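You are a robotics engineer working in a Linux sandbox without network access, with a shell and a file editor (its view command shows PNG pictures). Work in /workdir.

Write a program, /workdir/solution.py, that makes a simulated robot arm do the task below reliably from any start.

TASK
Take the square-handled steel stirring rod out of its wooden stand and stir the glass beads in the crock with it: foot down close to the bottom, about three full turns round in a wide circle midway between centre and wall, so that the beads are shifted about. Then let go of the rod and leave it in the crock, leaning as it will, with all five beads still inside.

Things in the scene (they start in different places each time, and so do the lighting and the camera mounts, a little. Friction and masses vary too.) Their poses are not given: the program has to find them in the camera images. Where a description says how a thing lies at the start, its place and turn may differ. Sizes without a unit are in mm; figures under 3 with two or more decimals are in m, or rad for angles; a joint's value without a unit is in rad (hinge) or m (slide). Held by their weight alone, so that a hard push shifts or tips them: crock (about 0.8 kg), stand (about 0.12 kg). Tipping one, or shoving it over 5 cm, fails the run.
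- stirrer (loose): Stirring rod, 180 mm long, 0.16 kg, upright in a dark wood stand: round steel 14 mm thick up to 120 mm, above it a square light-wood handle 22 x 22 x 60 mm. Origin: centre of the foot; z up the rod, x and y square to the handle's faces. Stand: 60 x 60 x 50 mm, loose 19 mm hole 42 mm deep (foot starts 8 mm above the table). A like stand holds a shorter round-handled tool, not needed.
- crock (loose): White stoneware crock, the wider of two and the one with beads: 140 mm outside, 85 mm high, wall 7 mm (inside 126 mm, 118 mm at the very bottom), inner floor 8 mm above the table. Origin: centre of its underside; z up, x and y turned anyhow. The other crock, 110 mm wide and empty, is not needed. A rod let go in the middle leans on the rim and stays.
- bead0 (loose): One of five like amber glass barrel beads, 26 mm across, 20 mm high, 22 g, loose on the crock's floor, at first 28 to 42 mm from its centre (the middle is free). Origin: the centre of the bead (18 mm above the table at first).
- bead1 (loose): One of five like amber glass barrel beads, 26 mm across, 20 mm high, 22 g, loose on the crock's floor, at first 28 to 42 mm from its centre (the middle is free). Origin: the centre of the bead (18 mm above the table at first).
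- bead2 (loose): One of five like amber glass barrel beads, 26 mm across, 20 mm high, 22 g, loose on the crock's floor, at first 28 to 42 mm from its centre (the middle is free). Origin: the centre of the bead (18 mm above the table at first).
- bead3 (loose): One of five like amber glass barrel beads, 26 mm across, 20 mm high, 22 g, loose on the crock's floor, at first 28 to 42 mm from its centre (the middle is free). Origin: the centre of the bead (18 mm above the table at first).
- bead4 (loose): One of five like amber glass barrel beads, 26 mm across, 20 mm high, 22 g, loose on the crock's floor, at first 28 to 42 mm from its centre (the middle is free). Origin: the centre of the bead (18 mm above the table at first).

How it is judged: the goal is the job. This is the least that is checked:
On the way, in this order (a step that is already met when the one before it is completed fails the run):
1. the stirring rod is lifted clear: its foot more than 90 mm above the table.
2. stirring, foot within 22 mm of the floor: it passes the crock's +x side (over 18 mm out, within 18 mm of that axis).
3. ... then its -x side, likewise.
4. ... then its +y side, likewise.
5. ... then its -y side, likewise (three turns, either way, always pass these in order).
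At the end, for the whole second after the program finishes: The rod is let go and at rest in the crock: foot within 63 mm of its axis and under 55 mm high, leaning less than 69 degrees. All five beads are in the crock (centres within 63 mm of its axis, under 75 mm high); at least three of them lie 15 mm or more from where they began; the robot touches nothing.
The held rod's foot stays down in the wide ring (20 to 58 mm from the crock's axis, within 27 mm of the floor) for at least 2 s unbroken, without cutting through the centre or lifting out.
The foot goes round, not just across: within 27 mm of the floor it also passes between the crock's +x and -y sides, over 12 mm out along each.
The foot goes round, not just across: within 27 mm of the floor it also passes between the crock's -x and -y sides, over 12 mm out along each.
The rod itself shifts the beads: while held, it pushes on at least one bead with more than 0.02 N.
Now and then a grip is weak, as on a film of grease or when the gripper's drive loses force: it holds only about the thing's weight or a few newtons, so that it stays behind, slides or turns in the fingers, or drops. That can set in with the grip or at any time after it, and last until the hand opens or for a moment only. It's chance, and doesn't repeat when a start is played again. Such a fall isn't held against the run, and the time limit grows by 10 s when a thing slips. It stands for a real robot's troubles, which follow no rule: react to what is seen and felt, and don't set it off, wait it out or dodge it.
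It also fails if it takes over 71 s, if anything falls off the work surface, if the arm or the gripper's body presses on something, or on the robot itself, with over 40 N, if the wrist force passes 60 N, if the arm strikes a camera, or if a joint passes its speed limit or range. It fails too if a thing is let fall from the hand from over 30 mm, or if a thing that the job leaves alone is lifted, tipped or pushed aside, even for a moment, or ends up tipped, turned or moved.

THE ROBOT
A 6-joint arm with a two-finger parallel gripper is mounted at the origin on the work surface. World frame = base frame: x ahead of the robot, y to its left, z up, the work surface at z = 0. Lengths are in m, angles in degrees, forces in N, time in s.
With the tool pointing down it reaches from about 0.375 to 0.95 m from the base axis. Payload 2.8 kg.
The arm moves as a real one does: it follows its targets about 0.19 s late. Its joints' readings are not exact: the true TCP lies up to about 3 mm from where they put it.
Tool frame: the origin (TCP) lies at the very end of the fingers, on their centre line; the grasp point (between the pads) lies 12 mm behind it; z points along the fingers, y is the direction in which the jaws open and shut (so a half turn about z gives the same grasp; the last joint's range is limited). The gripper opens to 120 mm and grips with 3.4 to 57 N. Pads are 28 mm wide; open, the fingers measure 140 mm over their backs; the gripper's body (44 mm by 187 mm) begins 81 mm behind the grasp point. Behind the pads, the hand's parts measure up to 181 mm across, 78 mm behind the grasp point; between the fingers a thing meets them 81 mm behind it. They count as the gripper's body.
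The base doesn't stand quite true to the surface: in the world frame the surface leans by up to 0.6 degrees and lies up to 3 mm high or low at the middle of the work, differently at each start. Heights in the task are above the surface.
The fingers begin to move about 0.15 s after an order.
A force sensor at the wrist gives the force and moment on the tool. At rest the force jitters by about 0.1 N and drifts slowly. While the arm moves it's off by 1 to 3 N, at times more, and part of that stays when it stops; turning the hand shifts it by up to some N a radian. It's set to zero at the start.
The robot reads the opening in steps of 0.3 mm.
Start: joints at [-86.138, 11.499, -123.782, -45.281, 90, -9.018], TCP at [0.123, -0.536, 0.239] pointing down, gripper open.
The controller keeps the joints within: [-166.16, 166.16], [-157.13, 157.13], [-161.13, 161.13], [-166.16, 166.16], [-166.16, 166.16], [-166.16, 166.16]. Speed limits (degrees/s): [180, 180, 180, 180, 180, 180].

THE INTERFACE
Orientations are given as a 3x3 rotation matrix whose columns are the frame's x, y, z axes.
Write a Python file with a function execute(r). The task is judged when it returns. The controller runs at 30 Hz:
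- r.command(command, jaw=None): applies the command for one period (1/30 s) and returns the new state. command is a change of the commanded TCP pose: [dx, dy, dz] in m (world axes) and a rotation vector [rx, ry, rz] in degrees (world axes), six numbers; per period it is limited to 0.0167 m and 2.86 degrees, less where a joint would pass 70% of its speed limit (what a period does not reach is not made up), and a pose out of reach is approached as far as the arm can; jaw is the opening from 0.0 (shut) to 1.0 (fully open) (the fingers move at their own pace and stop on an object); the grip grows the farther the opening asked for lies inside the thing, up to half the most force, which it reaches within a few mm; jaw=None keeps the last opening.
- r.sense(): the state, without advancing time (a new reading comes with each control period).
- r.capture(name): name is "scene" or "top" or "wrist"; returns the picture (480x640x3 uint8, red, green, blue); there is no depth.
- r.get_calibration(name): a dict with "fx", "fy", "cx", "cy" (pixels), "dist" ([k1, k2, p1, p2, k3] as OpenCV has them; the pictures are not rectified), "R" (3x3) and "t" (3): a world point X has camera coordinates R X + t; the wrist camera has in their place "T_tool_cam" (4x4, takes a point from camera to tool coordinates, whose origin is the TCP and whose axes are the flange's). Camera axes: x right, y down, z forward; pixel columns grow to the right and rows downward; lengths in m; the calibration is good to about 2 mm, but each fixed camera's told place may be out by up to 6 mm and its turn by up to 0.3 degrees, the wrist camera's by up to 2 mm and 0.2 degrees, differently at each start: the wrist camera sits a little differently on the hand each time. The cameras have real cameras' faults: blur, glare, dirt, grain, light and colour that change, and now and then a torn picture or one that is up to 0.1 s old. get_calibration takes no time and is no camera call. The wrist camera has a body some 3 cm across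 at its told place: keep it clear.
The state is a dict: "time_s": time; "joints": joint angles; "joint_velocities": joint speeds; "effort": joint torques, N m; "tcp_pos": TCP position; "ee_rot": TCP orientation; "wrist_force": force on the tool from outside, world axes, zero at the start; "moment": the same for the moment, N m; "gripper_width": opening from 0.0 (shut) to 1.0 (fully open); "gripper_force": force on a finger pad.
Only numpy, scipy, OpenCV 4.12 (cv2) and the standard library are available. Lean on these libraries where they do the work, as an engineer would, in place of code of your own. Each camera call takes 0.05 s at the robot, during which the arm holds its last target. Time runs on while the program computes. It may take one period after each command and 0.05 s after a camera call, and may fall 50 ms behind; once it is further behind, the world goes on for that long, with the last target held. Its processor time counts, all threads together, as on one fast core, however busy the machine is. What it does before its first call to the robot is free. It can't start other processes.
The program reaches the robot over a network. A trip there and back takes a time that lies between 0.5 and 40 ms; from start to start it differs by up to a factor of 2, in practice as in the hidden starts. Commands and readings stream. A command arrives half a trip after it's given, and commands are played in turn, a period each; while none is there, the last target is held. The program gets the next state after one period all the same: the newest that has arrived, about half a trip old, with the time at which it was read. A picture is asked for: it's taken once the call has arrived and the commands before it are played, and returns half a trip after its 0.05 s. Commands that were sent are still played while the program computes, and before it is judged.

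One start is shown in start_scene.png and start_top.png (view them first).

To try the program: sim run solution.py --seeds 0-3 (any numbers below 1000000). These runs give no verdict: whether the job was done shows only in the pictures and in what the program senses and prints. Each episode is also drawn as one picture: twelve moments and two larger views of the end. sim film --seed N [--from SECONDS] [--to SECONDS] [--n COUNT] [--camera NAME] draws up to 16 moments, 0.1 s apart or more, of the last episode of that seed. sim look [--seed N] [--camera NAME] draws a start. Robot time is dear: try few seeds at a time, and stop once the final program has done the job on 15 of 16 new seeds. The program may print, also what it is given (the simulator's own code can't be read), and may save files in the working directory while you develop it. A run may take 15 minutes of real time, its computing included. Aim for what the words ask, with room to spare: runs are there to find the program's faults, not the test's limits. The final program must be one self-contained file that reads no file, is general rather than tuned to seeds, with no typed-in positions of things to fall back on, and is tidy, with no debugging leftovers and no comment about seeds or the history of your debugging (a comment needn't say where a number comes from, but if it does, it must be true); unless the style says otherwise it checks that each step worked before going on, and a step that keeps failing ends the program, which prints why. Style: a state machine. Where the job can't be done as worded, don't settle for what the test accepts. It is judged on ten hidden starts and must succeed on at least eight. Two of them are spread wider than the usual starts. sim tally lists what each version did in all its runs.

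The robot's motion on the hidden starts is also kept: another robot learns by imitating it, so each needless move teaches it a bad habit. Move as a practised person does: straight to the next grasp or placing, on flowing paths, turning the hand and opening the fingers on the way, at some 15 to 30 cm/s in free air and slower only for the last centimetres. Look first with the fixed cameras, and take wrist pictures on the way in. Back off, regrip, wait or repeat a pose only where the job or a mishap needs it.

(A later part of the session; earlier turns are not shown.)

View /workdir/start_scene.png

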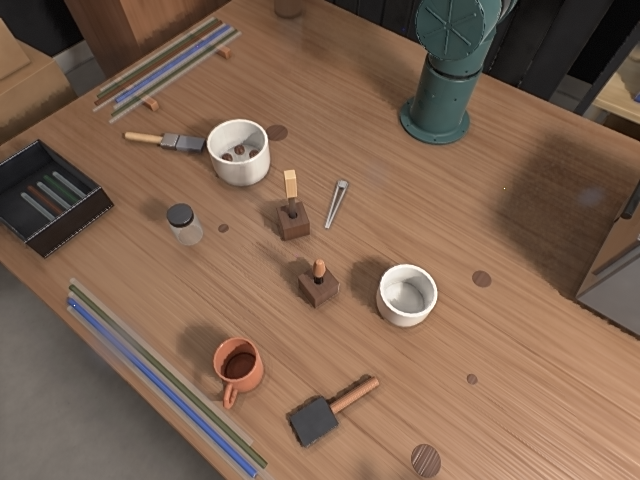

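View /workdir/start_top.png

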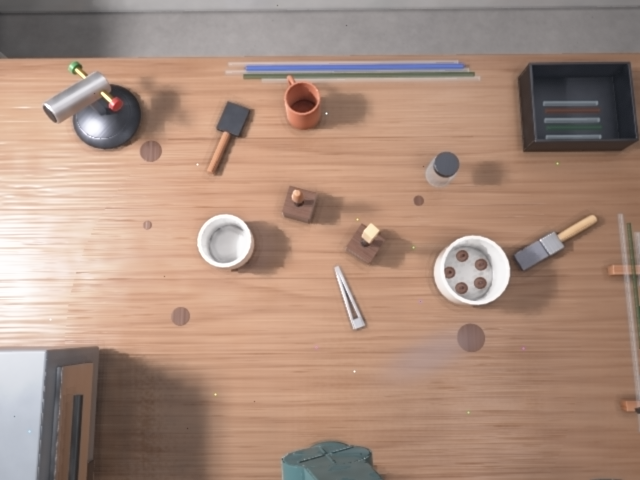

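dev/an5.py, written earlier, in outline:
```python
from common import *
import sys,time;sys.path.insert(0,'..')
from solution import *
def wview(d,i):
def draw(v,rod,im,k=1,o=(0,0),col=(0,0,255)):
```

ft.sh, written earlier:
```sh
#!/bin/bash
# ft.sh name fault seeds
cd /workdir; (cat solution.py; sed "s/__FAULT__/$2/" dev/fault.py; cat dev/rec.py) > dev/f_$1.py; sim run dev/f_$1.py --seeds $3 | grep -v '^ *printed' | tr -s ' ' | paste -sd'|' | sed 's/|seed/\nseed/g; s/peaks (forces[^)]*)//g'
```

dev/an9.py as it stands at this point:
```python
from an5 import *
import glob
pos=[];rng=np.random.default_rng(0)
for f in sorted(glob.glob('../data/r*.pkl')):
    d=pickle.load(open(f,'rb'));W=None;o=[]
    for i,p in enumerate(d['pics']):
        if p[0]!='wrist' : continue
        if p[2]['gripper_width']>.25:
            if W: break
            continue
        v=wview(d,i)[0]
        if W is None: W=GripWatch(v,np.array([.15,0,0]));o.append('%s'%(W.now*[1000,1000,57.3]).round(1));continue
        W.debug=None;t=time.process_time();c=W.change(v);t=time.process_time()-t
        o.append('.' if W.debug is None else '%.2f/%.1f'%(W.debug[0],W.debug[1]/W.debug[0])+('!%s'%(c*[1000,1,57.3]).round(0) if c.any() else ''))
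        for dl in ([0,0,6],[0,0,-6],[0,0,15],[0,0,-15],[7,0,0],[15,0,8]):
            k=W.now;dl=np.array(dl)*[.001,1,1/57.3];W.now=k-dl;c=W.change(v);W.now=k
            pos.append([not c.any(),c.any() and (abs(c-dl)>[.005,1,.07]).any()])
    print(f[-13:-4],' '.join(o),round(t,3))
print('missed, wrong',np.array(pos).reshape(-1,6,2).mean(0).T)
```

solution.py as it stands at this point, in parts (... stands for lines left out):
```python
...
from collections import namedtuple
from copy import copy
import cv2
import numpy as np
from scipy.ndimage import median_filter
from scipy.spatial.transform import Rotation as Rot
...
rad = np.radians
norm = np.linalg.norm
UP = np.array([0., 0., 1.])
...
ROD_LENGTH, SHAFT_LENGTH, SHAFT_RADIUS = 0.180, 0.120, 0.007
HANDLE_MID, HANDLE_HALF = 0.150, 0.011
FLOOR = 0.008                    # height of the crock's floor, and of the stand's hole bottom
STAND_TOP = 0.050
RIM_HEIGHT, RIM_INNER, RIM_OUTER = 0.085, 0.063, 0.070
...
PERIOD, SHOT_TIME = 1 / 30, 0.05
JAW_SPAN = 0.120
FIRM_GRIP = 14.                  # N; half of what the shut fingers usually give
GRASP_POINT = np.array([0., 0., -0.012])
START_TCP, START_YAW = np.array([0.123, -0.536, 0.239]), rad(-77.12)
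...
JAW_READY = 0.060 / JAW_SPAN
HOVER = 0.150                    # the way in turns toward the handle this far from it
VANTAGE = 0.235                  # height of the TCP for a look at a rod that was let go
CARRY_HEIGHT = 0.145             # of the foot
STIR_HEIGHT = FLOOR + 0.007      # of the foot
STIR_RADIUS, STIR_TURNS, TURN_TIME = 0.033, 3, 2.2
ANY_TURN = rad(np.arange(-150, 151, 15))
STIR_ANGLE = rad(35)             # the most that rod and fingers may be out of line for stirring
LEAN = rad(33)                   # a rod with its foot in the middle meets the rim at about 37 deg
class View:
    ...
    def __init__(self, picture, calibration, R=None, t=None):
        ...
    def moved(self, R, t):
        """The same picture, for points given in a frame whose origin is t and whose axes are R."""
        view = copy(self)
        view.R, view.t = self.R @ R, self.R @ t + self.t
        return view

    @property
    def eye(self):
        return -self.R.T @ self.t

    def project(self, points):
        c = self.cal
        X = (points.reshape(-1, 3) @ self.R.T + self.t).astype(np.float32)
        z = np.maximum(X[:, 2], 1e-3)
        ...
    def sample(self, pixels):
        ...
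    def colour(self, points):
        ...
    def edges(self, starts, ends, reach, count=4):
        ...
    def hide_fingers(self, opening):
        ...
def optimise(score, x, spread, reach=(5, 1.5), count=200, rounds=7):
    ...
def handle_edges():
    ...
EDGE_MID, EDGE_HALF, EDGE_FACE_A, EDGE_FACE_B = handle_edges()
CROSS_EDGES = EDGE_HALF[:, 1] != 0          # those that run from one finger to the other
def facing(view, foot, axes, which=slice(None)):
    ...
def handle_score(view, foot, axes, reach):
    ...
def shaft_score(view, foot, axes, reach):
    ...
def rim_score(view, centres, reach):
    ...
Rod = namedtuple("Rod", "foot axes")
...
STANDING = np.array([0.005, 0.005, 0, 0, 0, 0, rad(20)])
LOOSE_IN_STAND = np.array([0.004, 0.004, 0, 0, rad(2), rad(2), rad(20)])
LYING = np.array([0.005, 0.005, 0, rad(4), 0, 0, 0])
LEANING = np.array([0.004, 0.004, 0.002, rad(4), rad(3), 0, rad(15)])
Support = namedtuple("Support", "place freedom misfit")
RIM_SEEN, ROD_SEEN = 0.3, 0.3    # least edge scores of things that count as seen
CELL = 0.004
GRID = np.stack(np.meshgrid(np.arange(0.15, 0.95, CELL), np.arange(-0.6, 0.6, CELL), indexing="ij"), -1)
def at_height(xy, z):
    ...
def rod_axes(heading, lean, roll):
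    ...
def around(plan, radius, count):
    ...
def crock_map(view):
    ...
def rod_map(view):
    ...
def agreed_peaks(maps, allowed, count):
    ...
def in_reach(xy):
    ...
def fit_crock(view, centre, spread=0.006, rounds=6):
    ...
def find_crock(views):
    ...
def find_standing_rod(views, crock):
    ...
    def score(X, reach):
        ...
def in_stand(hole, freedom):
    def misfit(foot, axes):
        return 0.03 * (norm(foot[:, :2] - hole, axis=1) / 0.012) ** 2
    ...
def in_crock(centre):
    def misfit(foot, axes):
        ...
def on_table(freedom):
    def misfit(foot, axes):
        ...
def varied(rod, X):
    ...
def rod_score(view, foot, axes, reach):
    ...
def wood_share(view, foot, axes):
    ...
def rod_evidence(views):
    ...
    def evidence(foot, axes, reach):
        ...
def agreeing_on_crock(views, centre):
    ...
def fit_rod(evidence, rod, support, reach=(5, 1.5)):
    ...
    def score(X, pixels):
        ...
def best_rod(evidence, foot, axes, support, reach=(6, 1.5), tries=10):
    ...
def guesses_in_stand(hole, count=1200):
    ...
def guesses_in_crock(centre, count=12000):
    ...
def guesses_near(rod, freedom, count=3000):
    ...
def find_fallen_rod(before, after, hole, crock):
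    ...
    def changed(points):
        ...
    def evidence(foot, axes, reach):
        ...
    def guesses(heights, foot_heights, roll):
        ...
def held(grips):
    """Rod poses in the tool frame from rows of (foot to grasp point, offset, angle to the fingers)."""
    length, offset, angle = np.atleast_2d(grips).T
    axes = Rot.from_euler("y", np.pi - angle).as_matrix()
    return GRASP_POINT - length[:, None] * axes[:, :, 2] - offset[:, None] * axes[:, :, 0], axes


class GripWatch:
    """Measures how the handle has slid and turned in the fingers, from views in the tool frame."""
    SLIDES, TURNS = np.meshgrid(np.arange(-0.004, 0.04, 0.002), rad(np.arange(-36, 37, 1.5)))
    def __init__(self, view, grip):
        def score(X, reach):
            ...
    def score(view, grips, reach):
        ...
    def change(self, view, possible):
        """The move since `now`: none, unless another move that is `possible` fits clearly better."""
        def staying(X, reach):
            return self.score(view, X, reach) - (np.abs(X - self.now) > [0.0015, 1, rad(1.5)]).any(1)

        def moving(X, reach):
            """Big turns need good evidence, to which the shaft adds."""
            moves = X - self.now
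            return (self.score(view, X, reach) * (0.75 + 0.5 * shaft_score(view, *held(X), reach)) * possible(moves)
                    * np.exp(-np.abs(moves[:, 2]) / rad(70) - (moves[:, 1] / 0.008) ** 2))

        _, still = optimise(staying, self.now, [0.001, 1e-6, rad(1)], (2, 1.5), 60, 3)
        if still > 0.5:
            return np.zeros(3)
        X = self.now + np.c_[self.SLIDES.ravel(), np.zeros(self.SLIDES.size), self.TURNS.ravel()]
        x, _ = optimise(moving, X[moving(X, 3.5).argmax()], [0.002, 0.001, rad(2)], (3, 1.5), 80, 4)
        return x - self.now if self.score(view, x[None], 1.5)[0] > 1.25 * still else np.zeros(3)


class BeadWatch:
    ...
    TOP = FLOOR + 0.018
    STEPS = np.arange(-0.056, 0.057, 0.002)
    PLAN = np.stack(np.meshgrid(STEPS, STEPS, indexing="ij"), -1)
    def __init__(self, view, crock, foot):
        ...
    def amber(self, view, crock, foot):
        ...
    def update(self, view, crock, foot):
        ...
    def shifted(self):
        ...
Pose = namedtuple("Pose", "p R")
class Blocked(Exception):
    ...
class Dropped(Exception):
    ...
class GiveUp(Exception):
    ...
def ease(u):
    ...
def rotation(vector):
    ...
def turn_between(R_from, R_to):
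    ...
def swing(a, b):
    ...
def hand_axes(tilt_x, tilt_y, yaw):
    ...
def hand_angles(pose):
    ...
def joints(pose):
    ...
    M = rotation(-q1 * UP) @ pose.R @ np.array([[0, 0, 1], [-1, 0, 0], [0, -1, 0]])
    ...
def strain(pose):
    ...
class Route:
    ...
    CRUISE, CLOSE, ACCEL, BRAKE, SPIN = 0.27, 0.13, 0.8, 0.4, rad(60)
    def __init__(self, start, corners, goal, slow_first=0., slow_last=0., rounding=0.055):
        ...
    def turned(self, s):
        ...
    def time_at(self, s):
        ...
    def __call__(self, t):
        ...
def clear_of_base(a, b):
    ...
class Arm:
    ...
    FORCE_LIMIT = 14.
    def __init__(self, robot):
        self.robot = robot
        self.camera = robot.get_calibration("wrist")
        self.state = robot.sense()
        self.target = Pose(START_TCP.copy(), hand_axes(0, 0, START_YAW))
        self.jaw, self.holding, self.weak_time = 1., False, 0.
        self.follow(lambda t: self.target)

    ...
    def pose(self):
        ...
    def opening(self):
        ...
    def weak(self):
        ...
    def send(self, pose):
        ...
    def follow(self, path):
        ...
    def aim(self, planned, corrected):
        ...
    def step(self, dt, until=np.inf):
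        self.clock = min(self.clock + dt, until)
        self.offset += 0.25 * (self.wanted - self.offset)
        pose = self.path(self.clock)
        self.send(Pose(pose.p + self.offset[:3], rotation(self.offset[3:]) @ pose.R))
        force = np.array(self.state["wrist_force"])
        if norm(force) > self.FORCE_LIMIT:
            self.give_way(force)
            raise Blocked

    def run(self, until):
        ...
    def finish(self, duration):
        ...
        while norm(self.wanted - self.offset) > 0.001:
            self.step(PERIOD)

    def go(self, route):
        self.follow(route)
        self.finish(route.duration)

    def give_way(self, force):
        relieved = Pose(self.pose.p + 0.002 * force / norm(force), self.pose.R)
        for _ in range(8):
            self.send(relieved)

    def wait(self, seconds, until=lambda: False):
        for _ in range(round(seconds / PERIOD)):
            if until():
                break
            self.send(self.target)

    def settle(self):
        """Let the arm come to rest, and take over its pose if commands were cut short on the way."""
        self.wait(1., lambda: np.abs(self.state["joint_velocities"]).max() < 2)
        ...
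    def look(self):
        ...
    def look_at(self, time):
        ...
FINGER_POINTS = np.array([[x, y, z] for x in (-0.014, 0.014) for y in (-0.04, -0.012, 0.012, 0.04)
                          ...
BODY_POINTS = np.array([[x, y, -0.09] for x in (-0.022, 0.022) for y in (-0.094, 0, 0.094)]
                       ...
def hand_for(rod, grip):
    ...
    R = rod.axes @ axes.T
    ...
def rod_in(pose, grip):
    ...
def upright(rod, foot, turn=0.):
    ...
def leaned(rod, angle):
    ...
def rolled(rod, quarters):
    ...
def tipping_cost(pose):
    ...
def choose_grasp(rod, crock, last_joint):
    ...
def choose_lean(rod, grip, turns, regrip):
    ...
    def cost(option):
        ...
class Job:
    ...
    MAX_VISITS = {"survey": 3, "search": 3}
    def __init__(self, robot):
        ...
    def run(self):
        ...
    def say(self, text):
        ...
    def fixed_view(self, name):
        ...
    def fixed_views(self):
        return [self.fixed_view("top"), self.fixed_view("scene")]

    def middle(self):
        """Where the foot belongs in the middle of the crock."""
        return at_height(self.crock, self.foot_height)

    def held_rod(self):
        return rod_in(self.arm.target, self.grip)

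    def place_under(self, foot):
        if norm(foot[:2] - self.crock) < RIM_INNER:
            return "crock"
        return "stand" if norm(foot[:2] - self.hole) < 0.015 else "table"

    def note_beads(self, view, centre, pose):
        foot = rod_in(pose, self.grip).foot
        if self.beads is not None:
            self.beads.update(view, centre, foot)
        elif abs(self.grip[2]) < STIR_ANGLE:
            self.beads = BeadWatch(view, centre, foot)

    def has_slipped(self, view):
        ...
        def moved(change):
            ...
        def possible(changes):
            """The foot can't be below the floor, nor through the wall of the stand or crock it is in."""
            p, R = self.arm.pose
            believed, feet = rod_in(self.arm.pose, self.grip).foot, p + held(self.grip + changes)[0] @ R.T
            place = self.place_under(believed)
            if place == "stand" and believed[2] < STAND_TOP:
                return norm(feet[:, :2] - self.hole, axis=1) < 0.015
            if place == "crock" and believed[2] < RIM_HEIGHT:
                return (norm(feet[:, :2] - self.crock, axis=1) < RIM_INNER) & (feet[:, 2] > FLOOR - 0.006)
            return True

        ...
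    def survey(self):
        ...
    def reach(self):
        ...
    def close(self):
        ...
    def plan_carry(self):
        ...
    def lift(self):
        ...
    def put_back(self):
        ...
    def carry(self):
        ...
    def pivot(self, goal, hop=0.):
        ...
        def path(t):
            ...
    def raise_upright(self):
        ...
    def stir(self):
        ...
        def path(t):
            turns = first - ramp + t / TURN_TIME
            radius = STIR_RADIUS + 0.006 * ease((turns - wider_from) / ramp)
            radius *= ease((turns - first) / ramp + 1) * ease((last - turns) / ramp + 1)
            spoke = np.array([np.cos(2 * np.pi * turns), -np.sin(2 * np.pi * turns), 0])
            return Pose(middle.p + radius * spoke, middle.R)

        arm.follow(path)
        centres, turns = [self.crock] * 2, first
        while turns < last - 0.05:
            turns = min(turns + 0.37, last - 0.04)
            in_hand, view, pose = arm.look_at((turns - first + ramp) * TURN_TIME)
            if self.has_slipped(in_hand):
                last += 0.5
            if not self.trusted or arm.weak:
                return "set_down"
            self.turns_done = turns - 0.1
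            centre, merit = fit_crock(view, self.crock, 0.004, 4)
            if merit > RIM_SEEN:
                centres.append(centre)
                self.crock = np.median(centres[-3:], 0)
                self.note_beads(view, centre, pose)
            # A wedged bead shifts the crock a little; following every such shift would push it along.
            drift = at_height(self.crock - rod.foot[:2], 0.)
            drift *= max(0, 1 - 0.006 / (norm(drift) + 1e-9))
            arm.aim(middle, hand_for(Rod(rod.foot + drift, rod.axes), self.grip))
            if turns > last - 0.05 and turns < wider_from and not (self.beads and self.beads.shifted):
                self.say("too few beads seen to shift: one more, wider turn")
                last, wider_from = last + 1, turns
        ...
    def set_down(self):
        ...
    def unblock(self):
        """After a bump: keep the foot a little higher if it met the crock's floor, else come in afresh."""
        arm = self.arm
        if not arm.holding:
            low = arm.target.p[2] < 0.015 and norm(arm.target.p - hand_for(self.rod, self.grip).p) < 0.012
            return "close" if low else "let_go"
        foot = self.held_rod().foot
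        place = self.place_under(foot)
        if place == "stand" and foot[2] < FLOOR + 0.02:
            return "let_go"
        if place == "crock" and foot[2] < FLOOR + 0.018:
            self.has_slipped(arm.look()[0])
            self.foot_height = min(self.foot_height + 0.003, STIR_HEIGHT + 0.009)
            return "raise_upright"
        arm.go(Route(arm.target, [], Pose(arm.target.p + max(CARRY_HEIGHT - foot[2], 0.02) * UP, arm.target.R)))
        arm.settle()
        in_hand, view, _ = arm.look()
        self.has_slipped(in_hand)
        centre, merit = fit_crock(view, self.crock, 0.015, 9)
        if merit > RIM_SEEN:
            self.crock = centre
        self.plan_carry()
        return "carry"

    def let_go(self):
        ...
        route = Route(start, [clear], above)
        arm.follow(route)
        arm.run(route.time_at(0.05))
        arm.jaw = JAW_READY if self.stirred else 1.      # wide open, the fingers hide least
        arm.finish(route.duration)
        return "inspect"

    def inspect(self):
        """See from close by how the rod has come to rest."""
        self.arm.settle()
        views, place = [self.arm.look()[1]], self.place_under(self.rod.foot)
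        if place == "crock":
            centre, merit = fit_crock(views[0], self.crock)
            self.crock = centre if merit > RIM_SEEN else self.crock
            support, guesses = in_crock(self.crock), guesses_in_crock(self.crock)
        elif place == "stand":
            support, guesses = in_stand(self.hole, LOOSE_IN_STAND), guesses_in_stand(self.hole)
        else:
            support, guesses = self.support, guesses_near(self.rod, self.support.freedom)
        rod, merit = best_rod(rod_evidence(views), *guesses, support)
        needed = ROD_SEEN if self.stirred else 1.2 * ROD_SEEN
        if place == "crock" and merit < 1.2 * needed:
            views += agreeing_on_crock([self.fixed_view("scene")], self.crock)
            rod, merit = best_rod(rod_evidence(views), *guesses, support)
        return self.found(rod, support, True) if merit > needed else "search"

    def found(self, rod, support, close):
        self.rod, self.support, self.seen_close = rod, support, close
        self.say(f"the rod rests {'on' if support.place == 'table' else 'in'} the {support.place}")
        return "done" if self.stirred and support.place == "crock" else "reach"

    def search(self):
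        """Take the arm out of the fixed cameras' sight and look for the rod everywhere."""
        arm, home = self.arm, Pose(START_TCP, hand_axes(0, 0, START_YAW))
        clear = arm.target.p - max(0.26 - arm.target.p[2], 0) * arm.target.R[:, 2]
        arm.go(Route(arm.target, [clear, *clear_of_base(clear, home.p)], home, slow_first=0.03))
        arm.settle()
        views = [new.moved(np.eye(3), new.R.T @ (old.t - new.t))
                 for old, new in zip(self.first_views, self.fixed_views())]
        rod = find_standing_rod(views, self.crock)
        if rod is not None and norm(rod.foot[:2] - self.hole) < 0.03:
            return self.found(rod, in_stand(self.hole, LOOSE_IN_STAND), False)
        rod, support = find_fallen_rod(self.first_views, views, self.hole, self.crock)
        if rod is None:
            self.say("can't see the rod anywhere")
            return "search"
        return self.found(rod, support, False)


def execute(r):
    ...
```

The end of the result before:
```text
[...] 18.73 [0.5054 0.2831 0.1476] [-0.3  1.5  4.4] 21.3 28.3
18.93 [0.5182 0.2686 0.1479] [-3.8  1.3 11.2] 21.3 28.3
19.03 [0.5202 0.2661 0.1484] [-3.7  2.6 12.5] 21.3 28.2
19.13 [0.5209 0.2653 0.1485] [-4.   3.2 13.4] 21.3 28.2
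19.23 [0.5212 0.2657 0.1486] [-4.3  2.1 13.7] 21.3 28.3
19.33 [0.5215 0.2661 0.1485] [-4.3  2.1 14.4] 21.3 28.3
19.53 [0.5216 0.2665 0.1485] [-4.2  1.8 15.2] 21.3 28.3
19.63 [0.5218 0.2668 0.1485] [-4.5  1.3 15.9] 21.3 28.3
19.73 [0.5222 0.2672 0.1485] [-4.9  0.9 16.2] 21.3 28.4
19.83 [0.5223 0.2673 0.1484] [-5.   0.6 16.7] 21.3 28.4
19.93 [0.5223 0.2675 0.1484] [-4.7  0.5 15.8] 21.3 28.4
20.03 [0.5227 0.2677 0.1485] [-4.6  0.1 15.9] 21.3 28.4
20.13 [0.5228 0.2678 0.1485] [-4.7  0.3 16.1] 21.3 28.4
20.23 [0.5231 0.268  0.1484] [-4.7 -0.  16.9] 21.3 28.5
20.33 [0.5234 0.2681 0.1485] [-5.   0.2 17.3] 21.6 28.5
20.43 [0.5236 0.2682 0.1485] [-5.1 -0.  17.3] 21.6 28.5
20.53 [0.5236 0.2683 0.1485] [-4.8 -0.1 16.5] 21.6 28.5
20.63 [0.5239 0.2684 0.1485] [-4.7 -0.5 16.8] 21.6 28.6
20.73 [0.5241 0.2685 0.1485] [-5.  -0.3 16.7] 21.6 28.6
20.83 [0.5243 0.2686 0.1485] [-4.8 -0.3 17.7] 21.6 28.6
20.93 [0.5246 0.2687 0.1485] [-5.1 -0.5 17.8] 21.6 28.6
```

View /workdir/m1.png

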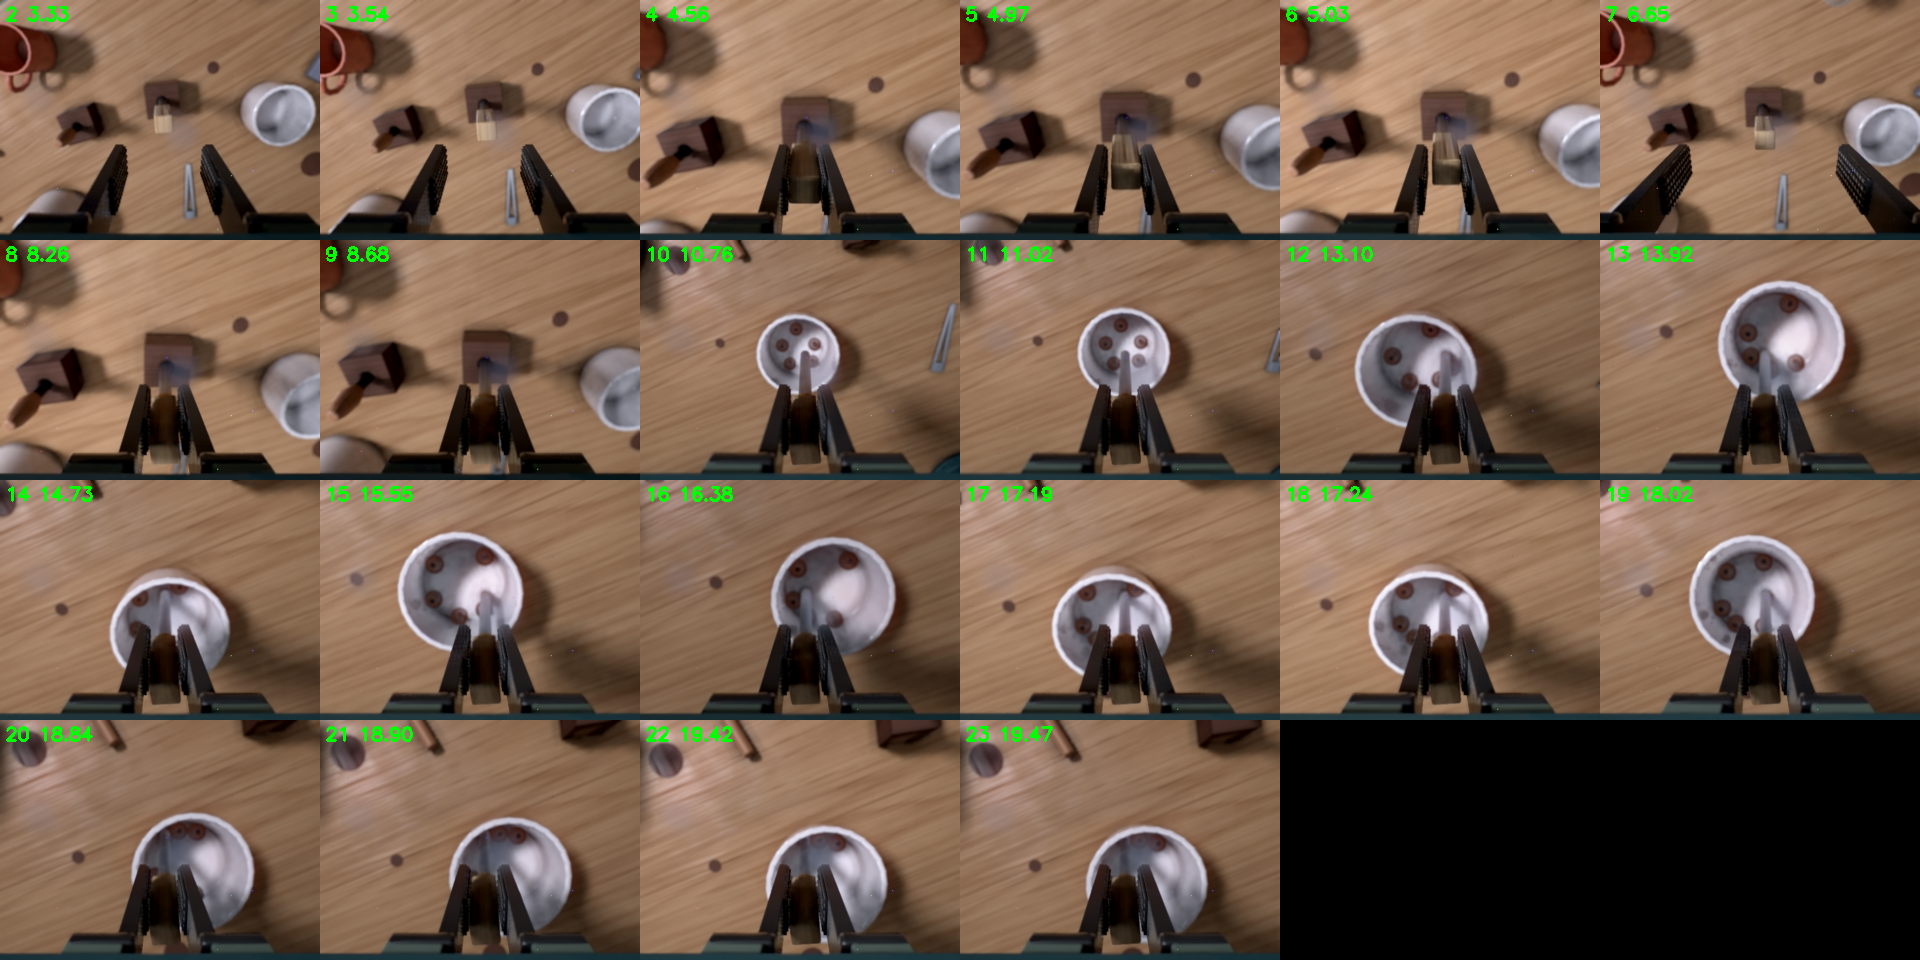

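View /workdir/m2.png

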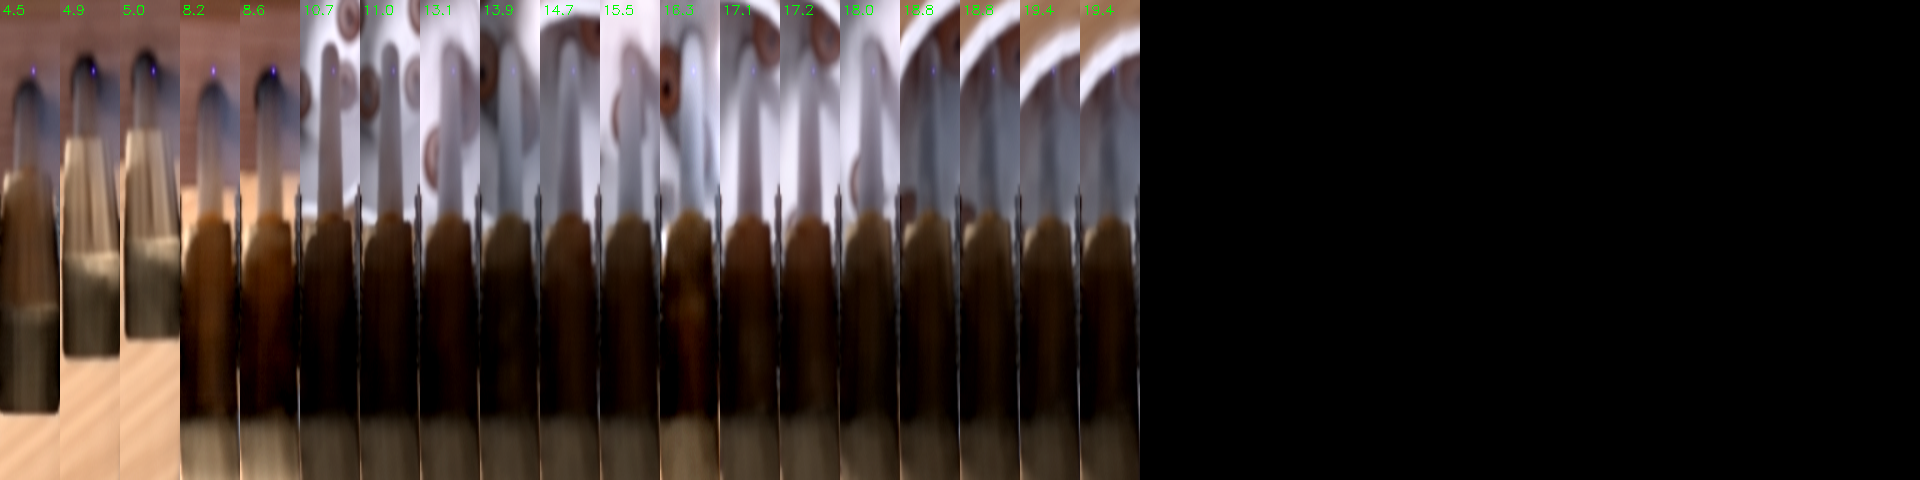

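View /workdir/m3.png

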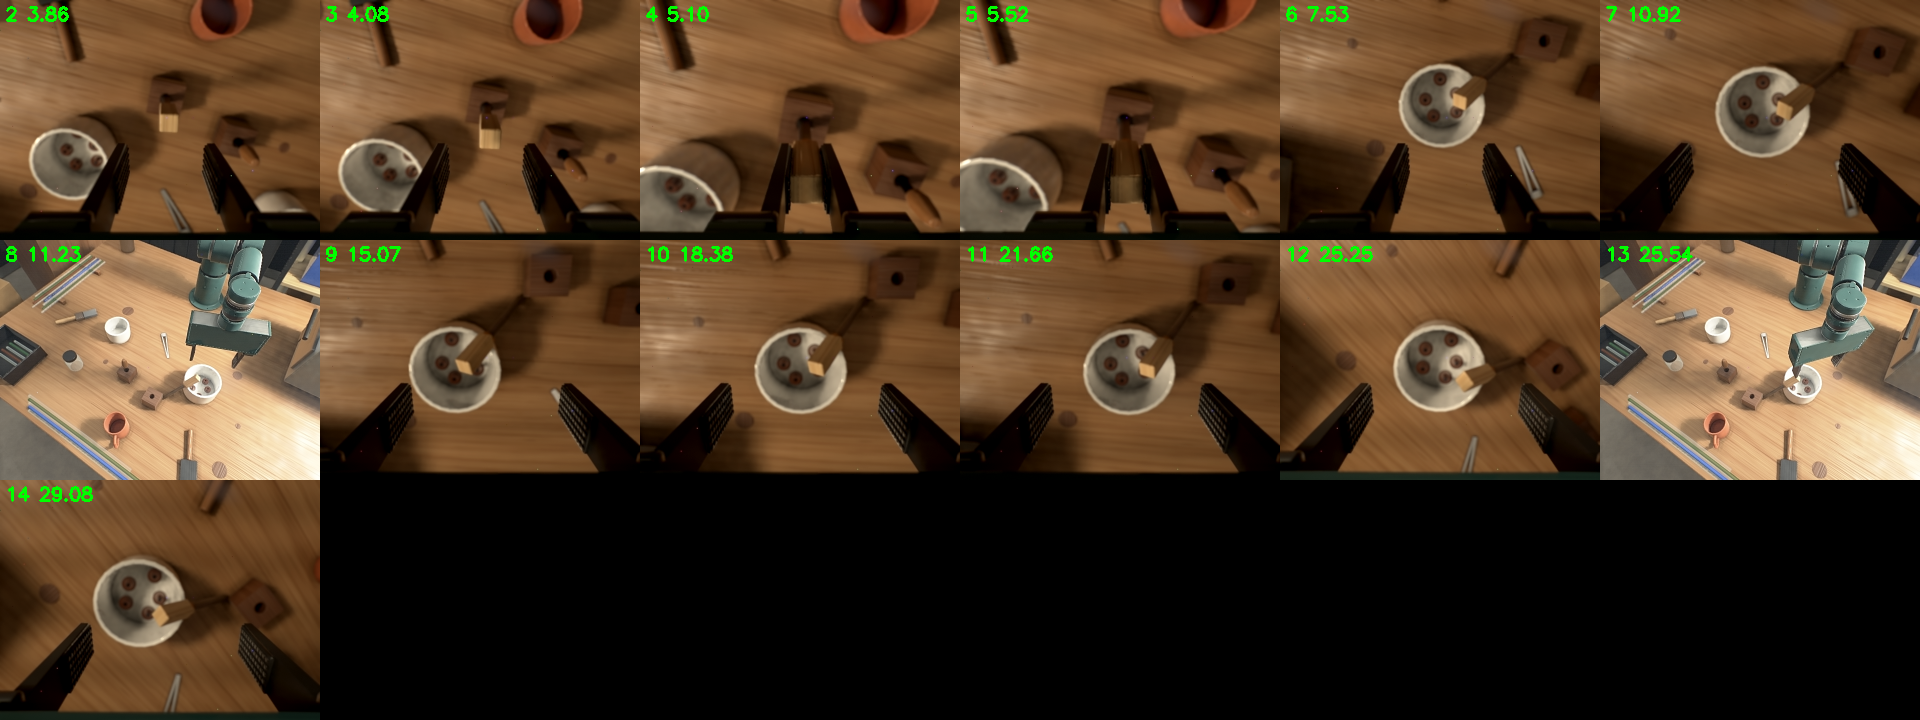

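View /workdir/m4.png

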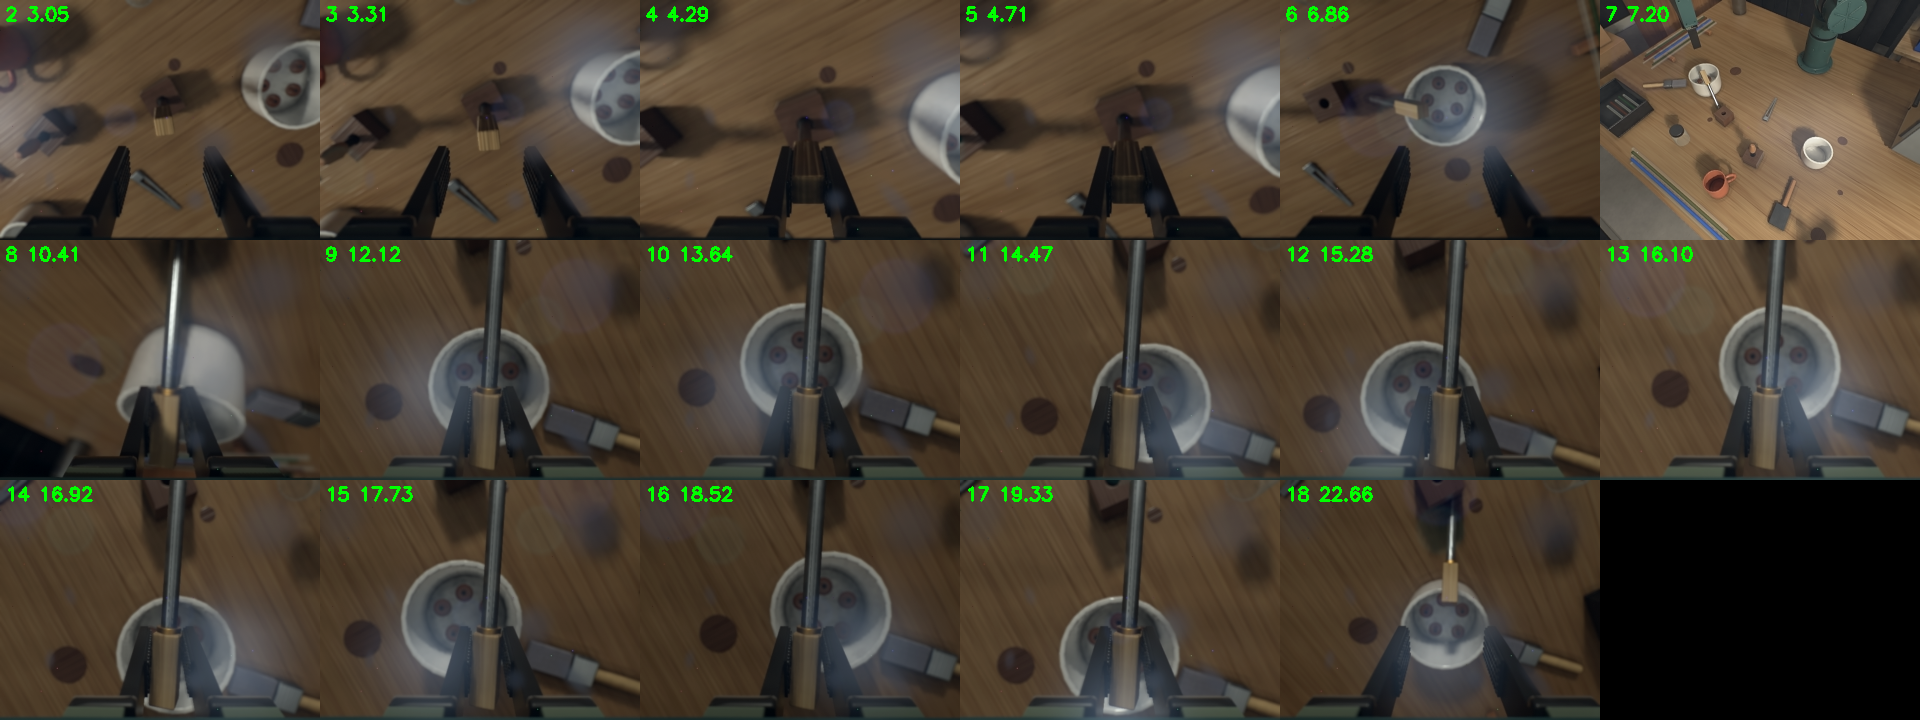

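```bash
cd /workdir/dev; cat > an12.py <<'E'
from an5 import *
d=load('221856657');P=d['pics'][4][2];hole=P['tcp_pos'][:2];print(hole,P['ee_rot'][:,2],d['pics'][8][2]['tcp_pos'],d['pics'][8][2]['ee_rot'][:,2])
L=[]
g=Rod(at_height(hole,FLOOR),rod_axes(0,0,np.arctan2(P['ee_rot'][1,0],P['ee_rot'][0,0])))
for i in (2,3,7):
    v,w,pose=wview(d,i)
    for r,m in (fit_rod(rod_evidence([w]),g,in_stand(hole,STANDING)),best_rod(rod_evidence([w]),*guesses_in_stand(hole),in_stand(hole,LOOSE_IN_STAND))):
        print(i,round(m,2),(r.foot-g.foot)*1000,r.axes[:,2]);im=cv2.resize(d['pics'][i][1][170:330,260:400],None,fx=3,fy=3);draw(w,r,im,3,(260,170));L.append(im)
for i in (4,8):
    v=wview(d,i)[0];W=GripWatch(v,np.array([.15,0,0]));print(W.now,W.score(v,W.now[None],1.5))
    im=cv2.resize(d['pics'][i][1][200:480,210:455],(420,480));L.append(im)
for i in range(9,24):
    v=wview(d,i)[0];c=W.change(v,lambda m:True);print(i,W.score(v,np.array([W.now,W.now+c]),1.5),c*[1e3,1e3,57])
save('m1.png',tile(L,4))
E
OMP_NUM_THREADS=1 python3 an12.py
```

View /workdir/m1.png

```text
[ 0.6087 -0.0874] [ 0.0022 -0.     -1.    ] [ 0.6232 -0.0879  0.1452] [-0.1252  0.0372 -0.9914]
2 0.57 [-3.6305  0.3719  0.    ] [0. 0. 1.]
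2 0.57 [-2.4147  0.8047  0.    ] [-0.0079 -0.0025  1.    ]
3 0.46 [ 2.2292 -1.0692  0.    ] [0. 0. 1.]
3 0.47 [0.5593 1.7771 0.    ] [ 0.0105 -0.0168  0.9998]
7 0.41 [-2.6166  1.6612  0.    ] [0. 0. 1.]
7 0.46 [-2.7354  5.3928  0.    ] [ 0.1239 -0.038   0.9916]
[ 0.151  -0.0026  0.0193] [0.4546]
[0.1466 0.0008 0.0076] [0.3172]
9 [0.3636 0.3636] [0. 0. 0.]
10 [0.2803 0.2803] [0. 0. 0.]
11 [0.2311 0.2311] [0. 0. 0.]
12 [0.2567 0.2567] [0. 0. 0.]
13 [0.1923 0.1923] [0. 0. 0.]
14 [0.2468 0.5959] [ 34.7255   0.3828 -26.3605]
15 [0.2354 0.3778] [ 30.9305   0.8953 -19.4333]
16 [0.3019 0.3019] [0. 0. 0.]
17 [0.1873 0.3927] [ 33.2634  -0.0048 -16.5695]
18 [0.1891 0.4248] [ 32.7925  -0.3701 -15.887 ]
19 [0.2161 0.359 ] [-5.9485  0.0588  6.9813]
20 [0.1435 0.263 ] [38.6113  0.6185 -4.6792]
21 [0.1473 0.2253] [38.8974 -0.1119 -3.4245]
22 [0.1911 0.2672] [26.103   0.349  -1.7443]
23 [0.2041 0.2041] [0. 0. 0.]
```

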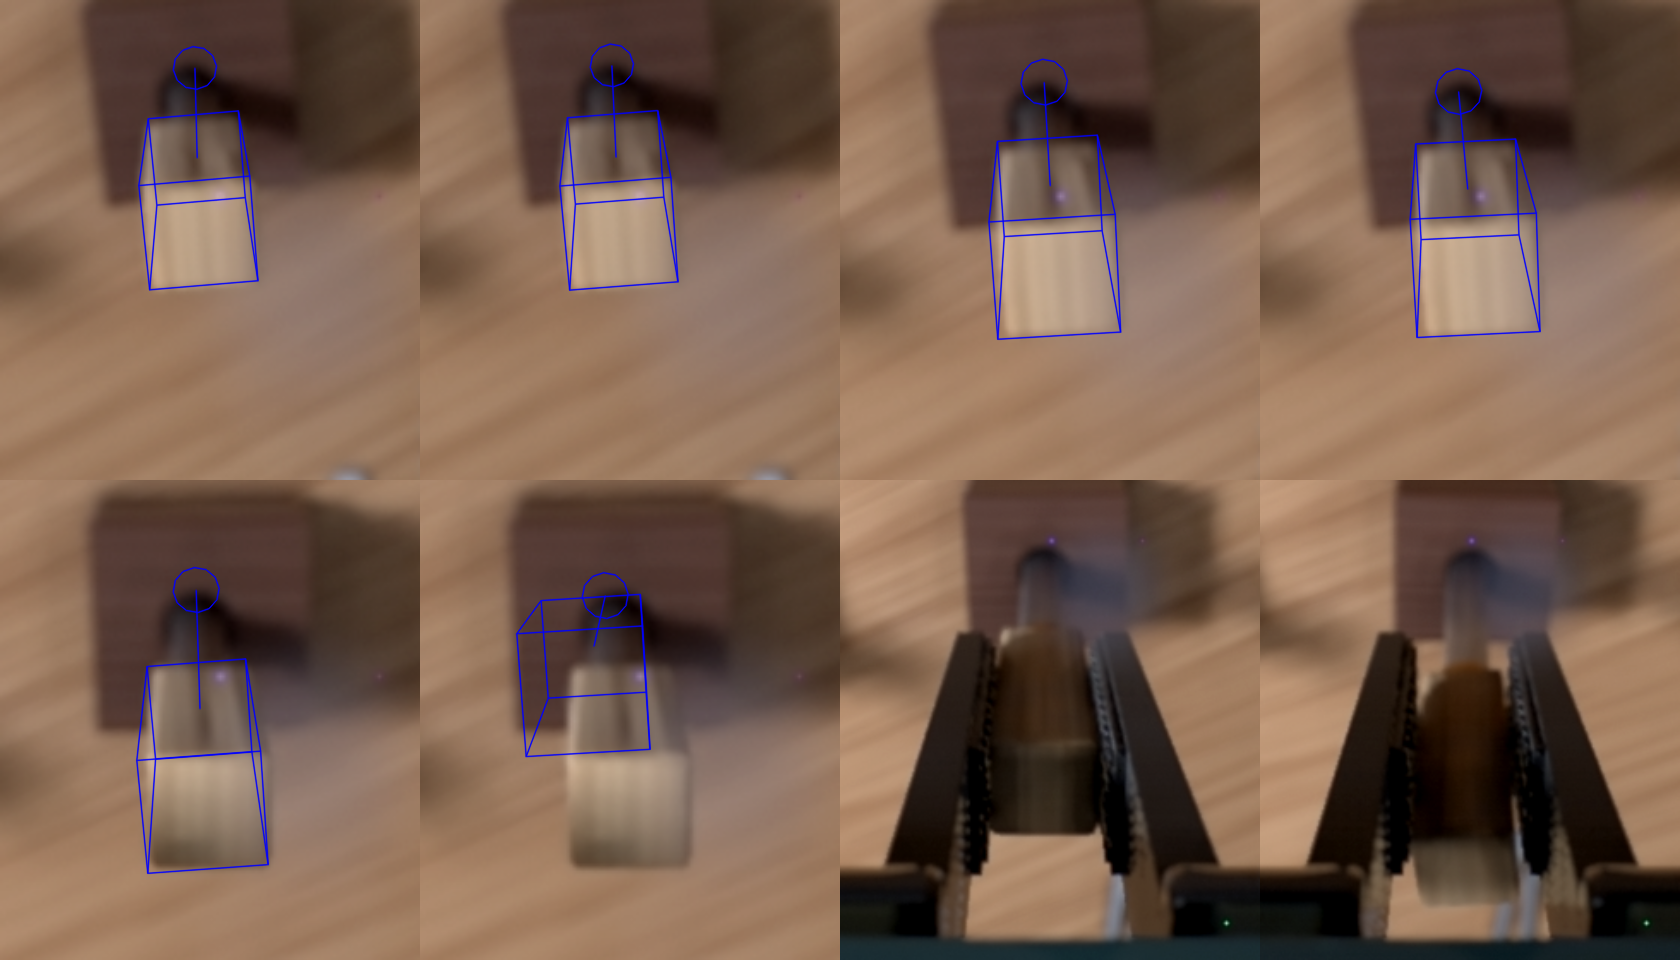

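```bash
cd /workdir; python3 - <<'E'
s=open('solution.py').read()
def rep(a,b):
    global s
    assert s.count(a)==1,(s.count(a),a)
    s=s.replace(a,b)
def between(a,b,new):
    global s
    i=s.index(a);j=s.index(b,i);s=s[:i]+new+s[j:]
rep("return 0.03 * (norm(foot[:, :2] - hole, axis=1) / 0.012) ** 2","return 0.03 * (norm(foot[:, :2] - hole, axis=1) / 0.010) ** 2 + 0.4 * norm(axes[:, :2, 2], axis=1)")
rep("np.meshgrid(np.arange(-0.004, 0.04, 0.002)","np.meshgrid(np.arange(0, 0.04, 0.002)")
rep("        return x - self.now if self.score","        x[0] = max(x[0], self.now[0] - 0.002)        # gravity doesn't push the rod up\n        return x - self.now if self.score")
between("    def give_way(self, force):","    def wait(self",'''    def give_way(self, force):
        """Stop, and yield along the force until it is gone."""
        stop = self.pose
        for tick in range(20):
            if tick > 3 and norm(self.state["wrist_force"]) < 5:
                break
            self.send(Pose(stop.p + (0.002 + 0.0005 * tick) * force / norm(force), stop.R))

''')
rep('''        force = np.array(self.state["wrist_force"])
''','''        force = np.array(self.state["wrist_force"])
        self.support += 0.15 * (force[2] - self.support)
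''')
rep("        self.follow(lambda t: self.target)\n","        self.support = 0.        # upward force, smoothed\n        self.follow(lambda t: self.target)\n")
rep('''            drift *= max(0, 1 - 0.006 / (norm(drift) + 1e-9))
''','''            drift *= max(0, 1 - 0.006 / (norm(drift) + 1e-9))
            if arm.support > 4:
                self.raise_foot()
            drift[2] = self.foot_height - rod.foot[2]
''')
rep("            self.foot_height = min(self.foot_height + 0.003, STIR_HEIGHT + 0.009)\n","            self.raise_foot()\n")
rep("    def held_rod(self):",'''    def raise_foot(self):
        """The foot was felt to touch the floor: keep it a little higher."""
        self.foot_height = min(self.foot_height + 0.003, STIR_HEIGHT + 0.012)

    def held_rod(self):''')
between("    def place_under(self, foot):","    def note_beads",'''    def place_of(self, foot):
        """Where a rod stays if it is let go with its foot there. From higher up it may end anywhere."""
        if norm(foot[:2] - self.crock) < RIM_INNER + 0.01 and foot[2] < RIM_HEIGHT - 0.02:
            return "crock"
        return "stand" if norm(foot[:2] - self.hole) < 0.015 and foot[2] < STAND_TOP + 0.05 else "table"

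''')
s=s.replace("place_under(","place_of(")
rep('''if place == "crock" and believed[2] < RIM_HEIGHT:''','''if place == "crock":''')
between("    def inspect(self):","    def found(self",'''    def inspect(self):
        """See from close by how the rod has come to rest."""
        self.arm.settle()
        wrist, place = self.arm.look()[1], self.place_of(self.rod.foot)
        if place == "crock":
            centre, merit = fit_crock(wrist, self.crock)
            self.crock = centre if merit > RIM_SEEN else self.crock
            support, guesses = in_crock(self.crock), guesses_in_crock(self.crock)
        elif place == "stand":
            support, guesses = in_stand(self.hole, LOOSE_IN_STAND), guesses_in_stand(self.hole)
        else:
            support, guesses = self.support, guesses_near(self.rod, self.support.freedom)
        if self.stirred:
            rod, merit = best_rod(rod_evidence([wrist]), *guesses, support)
            if merit > 1.2 * ROD_SEEN:
                return self.found(rod, support, True)
        scene = self.aligned(self.first_views[1], self.fixed_view("scene"))
        others = agreeing_on_crock([scene], self.crock) if place == "crock" else [scene]
        rod, _ = best_rod(rod_evidence([wrist, *others]), *guesses, support)
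        rod, merit = fit_rod(rod_evidence([wrist]), rod, support._replace(freedom=0.3 * support.freedom), (3, 1.5))
        return self.found(rod, support, True) if merit > ROD_SEEN else "search"

''')
rep('''        views = [new.moved(np.eye(3), new.R.T @ (old.t - new.t))
                 for old, new in zip(self.first_views, self.fixed_views())]
''','''        views = [new.placed_like(old) for old, new in zip(self.first_views, self.fixed_views())]
''')
rep('self.aligned(self.first_views[1], self.fixed_view("scene"))','self.fixed_view("scene").placed_like(self.first_views[1])')
rep('''    @property
    def eye(self):''','''    def placed_like(self, other):
        """This picture with the corrected place of an earlier view from the same fixed camera."""
        return self.moved(np.eye(3), self.R.T @ (other.t - self.t))

    @property
    def eye(self):''')
open('solution.py','w').write(s)
E
cd dev; cat > an13.py <<'E'
from an5 import *
import glob
for f in sorted(glob.glob('../data/r*.pkl')):
    d=pickle.load(open(f,'rb'))
    i=[k for k,p in enumerate(d['pics']) if p[0]=='wrist' and p[2]['gripper_width']<.25][0]
    v=wview(d,i)[0];W=GripWatch(v,np.array([.15,0,0]));print(f[-13:-4],(W.now*[1e3,1e3,57.3]).round(1),W.score(v,W.now[None],1.5).round(2),end=' | ')
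print()
d=load('221856657');hole=d['pics'][4][2]['tcp_pos'][:2];w=wview(d,7)[1]
print(best_rod(rod_evidence([w]),*guesses_in_stand(hole),in_stand(hole,LOOSE_IN_STAND)))
E
OMP_NUM_THREADS=1 python3 an13.py; cd ..
dev/ft.sh a "('grease',0.0,1.0,26)" 15; dev/ft.sh e "('grease',1.1,0.3,28)" 17-18;  dev/ft.sh g "('grease',0.65,0.3,28)" 19-20
```

```text
219507626 [150.8  -0.   -0.2] [0.37] | 219508752 [147.9  -0.6   0.8] [0.4] | 219511494 [156.2  -4.9  -1.7] [0.67] | 220471955 [148.3  -0.7   1.4] [0.3] | 220477910 [148.7   1.2   0.8] [0.56] | 220479827 [157.9  -4.4  -1.7] [0.66] | 220569987 [152.   -1.1   0.2] [0.45] | 221108282 [146.9   2.2   1.8] [0.44] | 221118196 [149.5   0.6   1.6] [0.69] | 221124176 [149.1   0.7   2.1] [0.49] | 221150610 [149.8   0.8   0.9] [0.34] | 221159603 [152.2  -1.    1.2] [0.64] | 221182995 [147.8   1.2   1.5] [0.74] | 221451030 [154.8  -0.7   1.3] [0.53] | 221505161 [152.3  -1.2  -0. ] [0.62] | 221521899 [154.3  -2.1  -0.4] [0.65] | 221625699 [150.6  -0.9   1. ] [0.7] | 221670408 [152.5  -3.6   3. ] [0.55] | 221856657 [151.   -2.6   1.1] [0.45] | 221929242 [152.  -1.   0.] [0.61] | 221992888 [150.7  -1.    1. ] [0.7] | 222036610 [147.9  -1.4  -2.6] [0.56] | 222088273 [148.5  -0.6   0.7] [0.53] | 222088330 [150.8  -1.   -0.4] [0.51] | 
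(Rod(foot=array([ 0.6057, -0.086 ,  0.008 ]), axes=array([[ 0.5249, -0.8511,  0.0034],
       [ 0.8511,  0.5249,  0.0026],
       [-0.004 ,  0.0015,  1.    ]])), 0.43627703396068845)
seed 15: ran (23.72 s, 0.78 s of it while the program computed)| : {'wrist_N': 3.13, 'joint_speed': 0.34}| 0.0 s survey| 0.0 s reach| 4.1 s close| 4.5 s lift| 5.0 s the rod has slid 23 mm and turned -2 deg| 5.0 s put_back| 5.3 s let_go| 6.3 s inspect| 6.6 s the rod rests in the stand| 6.6 s reach| 7.9 s close| 8.3 s lift| 8.8 s carry| 11.6 s stir| 19.5 s 4 beads were seen to leave their places| 19.5 s set_down| 20.6 s let_go| 21.9 s inspect| 22.1 s the rod rests in the crock| 22.1 s done: the beads are stirred and the rod rests in the crock| /workdir/data/r222238332.pkl
seed 15 drawn, picture: /workdir/pics/film_41_15.png|1 run
seed 17: ran (31.98 s, 2.03 s of it while the program computed)| : {'wrist_N': 3.44, 'joint_speed': 0.57}| 0.0 s survey| 0.0 s reach| 4.6 s close| 5.0 s lift| 5.4 s carry| 6.6 s the rod has left the fingers| 6.6 s let_go| 6.6 s search| 10.5 s the rod rests on the table| 10.5 s reach| 16.9 s close| 17.3 s lift| 17.8 s carry| 19.8 s stir| 27.7 s 5 beads were seen to leave their places| 27.7 s set_down| 28.8 s let_go| 30.1 s inspect| 30.4 s the rod rests in the crock| 30.4 s done: the beads are stirred and the rod rests in the crock| /workdir/data/r222378583.pkl
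seed 18: ran (35.08 s, 3.29 s of it while the program computed)| : {'wrist_N': 4.57, 'joint_speed': 0.32}| 0.0 s survey| 0.0 s reach| 3.8 s close| 4.2 s lift| 4.6 s carry| 5.8 s the rod has left the fingers| 5.8 s let_go| 5.8 s search| 8.1 s the rod rests on the table| 8.1 s reach| 11.9 s close| 12.4 s lift| 12.8 s the rod has slid 40 mm and turned 5 deg| 12.8 s carry| 12.9 s the rod has left the fingers| 12.9 s let_go| 12.9 s search| 15.4 s the rod rests on the table| 15.4 s reach| 19.6 s close| 20.1 s lift| 20.5 s carry| 22.5 s stir| 30.5 s 5 beads were seen to leave their places| 30.5 s set_down| 31.5 s let_go| 32.9 s inspect| 33.1 s the rod rests in the crock| 33.1 s done: the beads are stirred and the rod rests in the crock| /workdir/data/r222427763.pkl
seed 17 drawn, picture: /workdir/pics/film_43_17.png
seed 18 drawn, picture: /workdir/pics/film_43_18.png|2 run
seed 19: ran (29.03 s, 0.36 s of it while the program computed)| : {'wrist_N': 4.35, 'joint_speed': 0.5}| 0.0 s survey| 0.0 s reach| 4.3 s close| 4.7 s lift| 5.1 s carry| 5.8 s the rod has left the fingers| 5.8 s let_go| 5.8 s search| 9.0 s the rod rests in the stand| 9.0 s reach| 13.3 s close| 13.8 s lift| 14.2 s carry| 16.9 s stir| 24.9 s 3 beads were seen to leave their places| 24.9 s set_down| 25.9 s let_go| 27.3 s inspect| 27.6 s the rod rests in the crock| 27.6 s done: the beads are stirred and the rod rests in the crock| /workdir/data/r222569012.pkl
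seed 20: ran (29.12 s, 0.38 s of it while the program computed)| : {'wrist_N': 5.74, 'joint_speed': 0.5}| 0.0 s survey| 0.0 s reach| 4.3 s close| 4.7 s lift| 5.1 s carry| 5.8 s the rod has left the fingers| 5.8 s let_go| 5.8 s search| 9.0 s the rod rests in the stand| 9.0 s reach| 13.2 s close| 13.7 s lift| 14.1 s carry| 17.0 s stir| 24.9 s 5 beads were seen to leave their places| 24.9 s set_down| 26.0 s let_go| 27.4 s inspect| 27.6 s the rod rests in the crock| 27.6 s done: the beads are stirred and the rod rests in the crock| /workdir/data/r222569231.pkl
seed 19 drawn, picture: /workdir/pics/film_45_19.png
seed 20 drawn, picture: /workdir/pics/film_45_20.png|2 run
```

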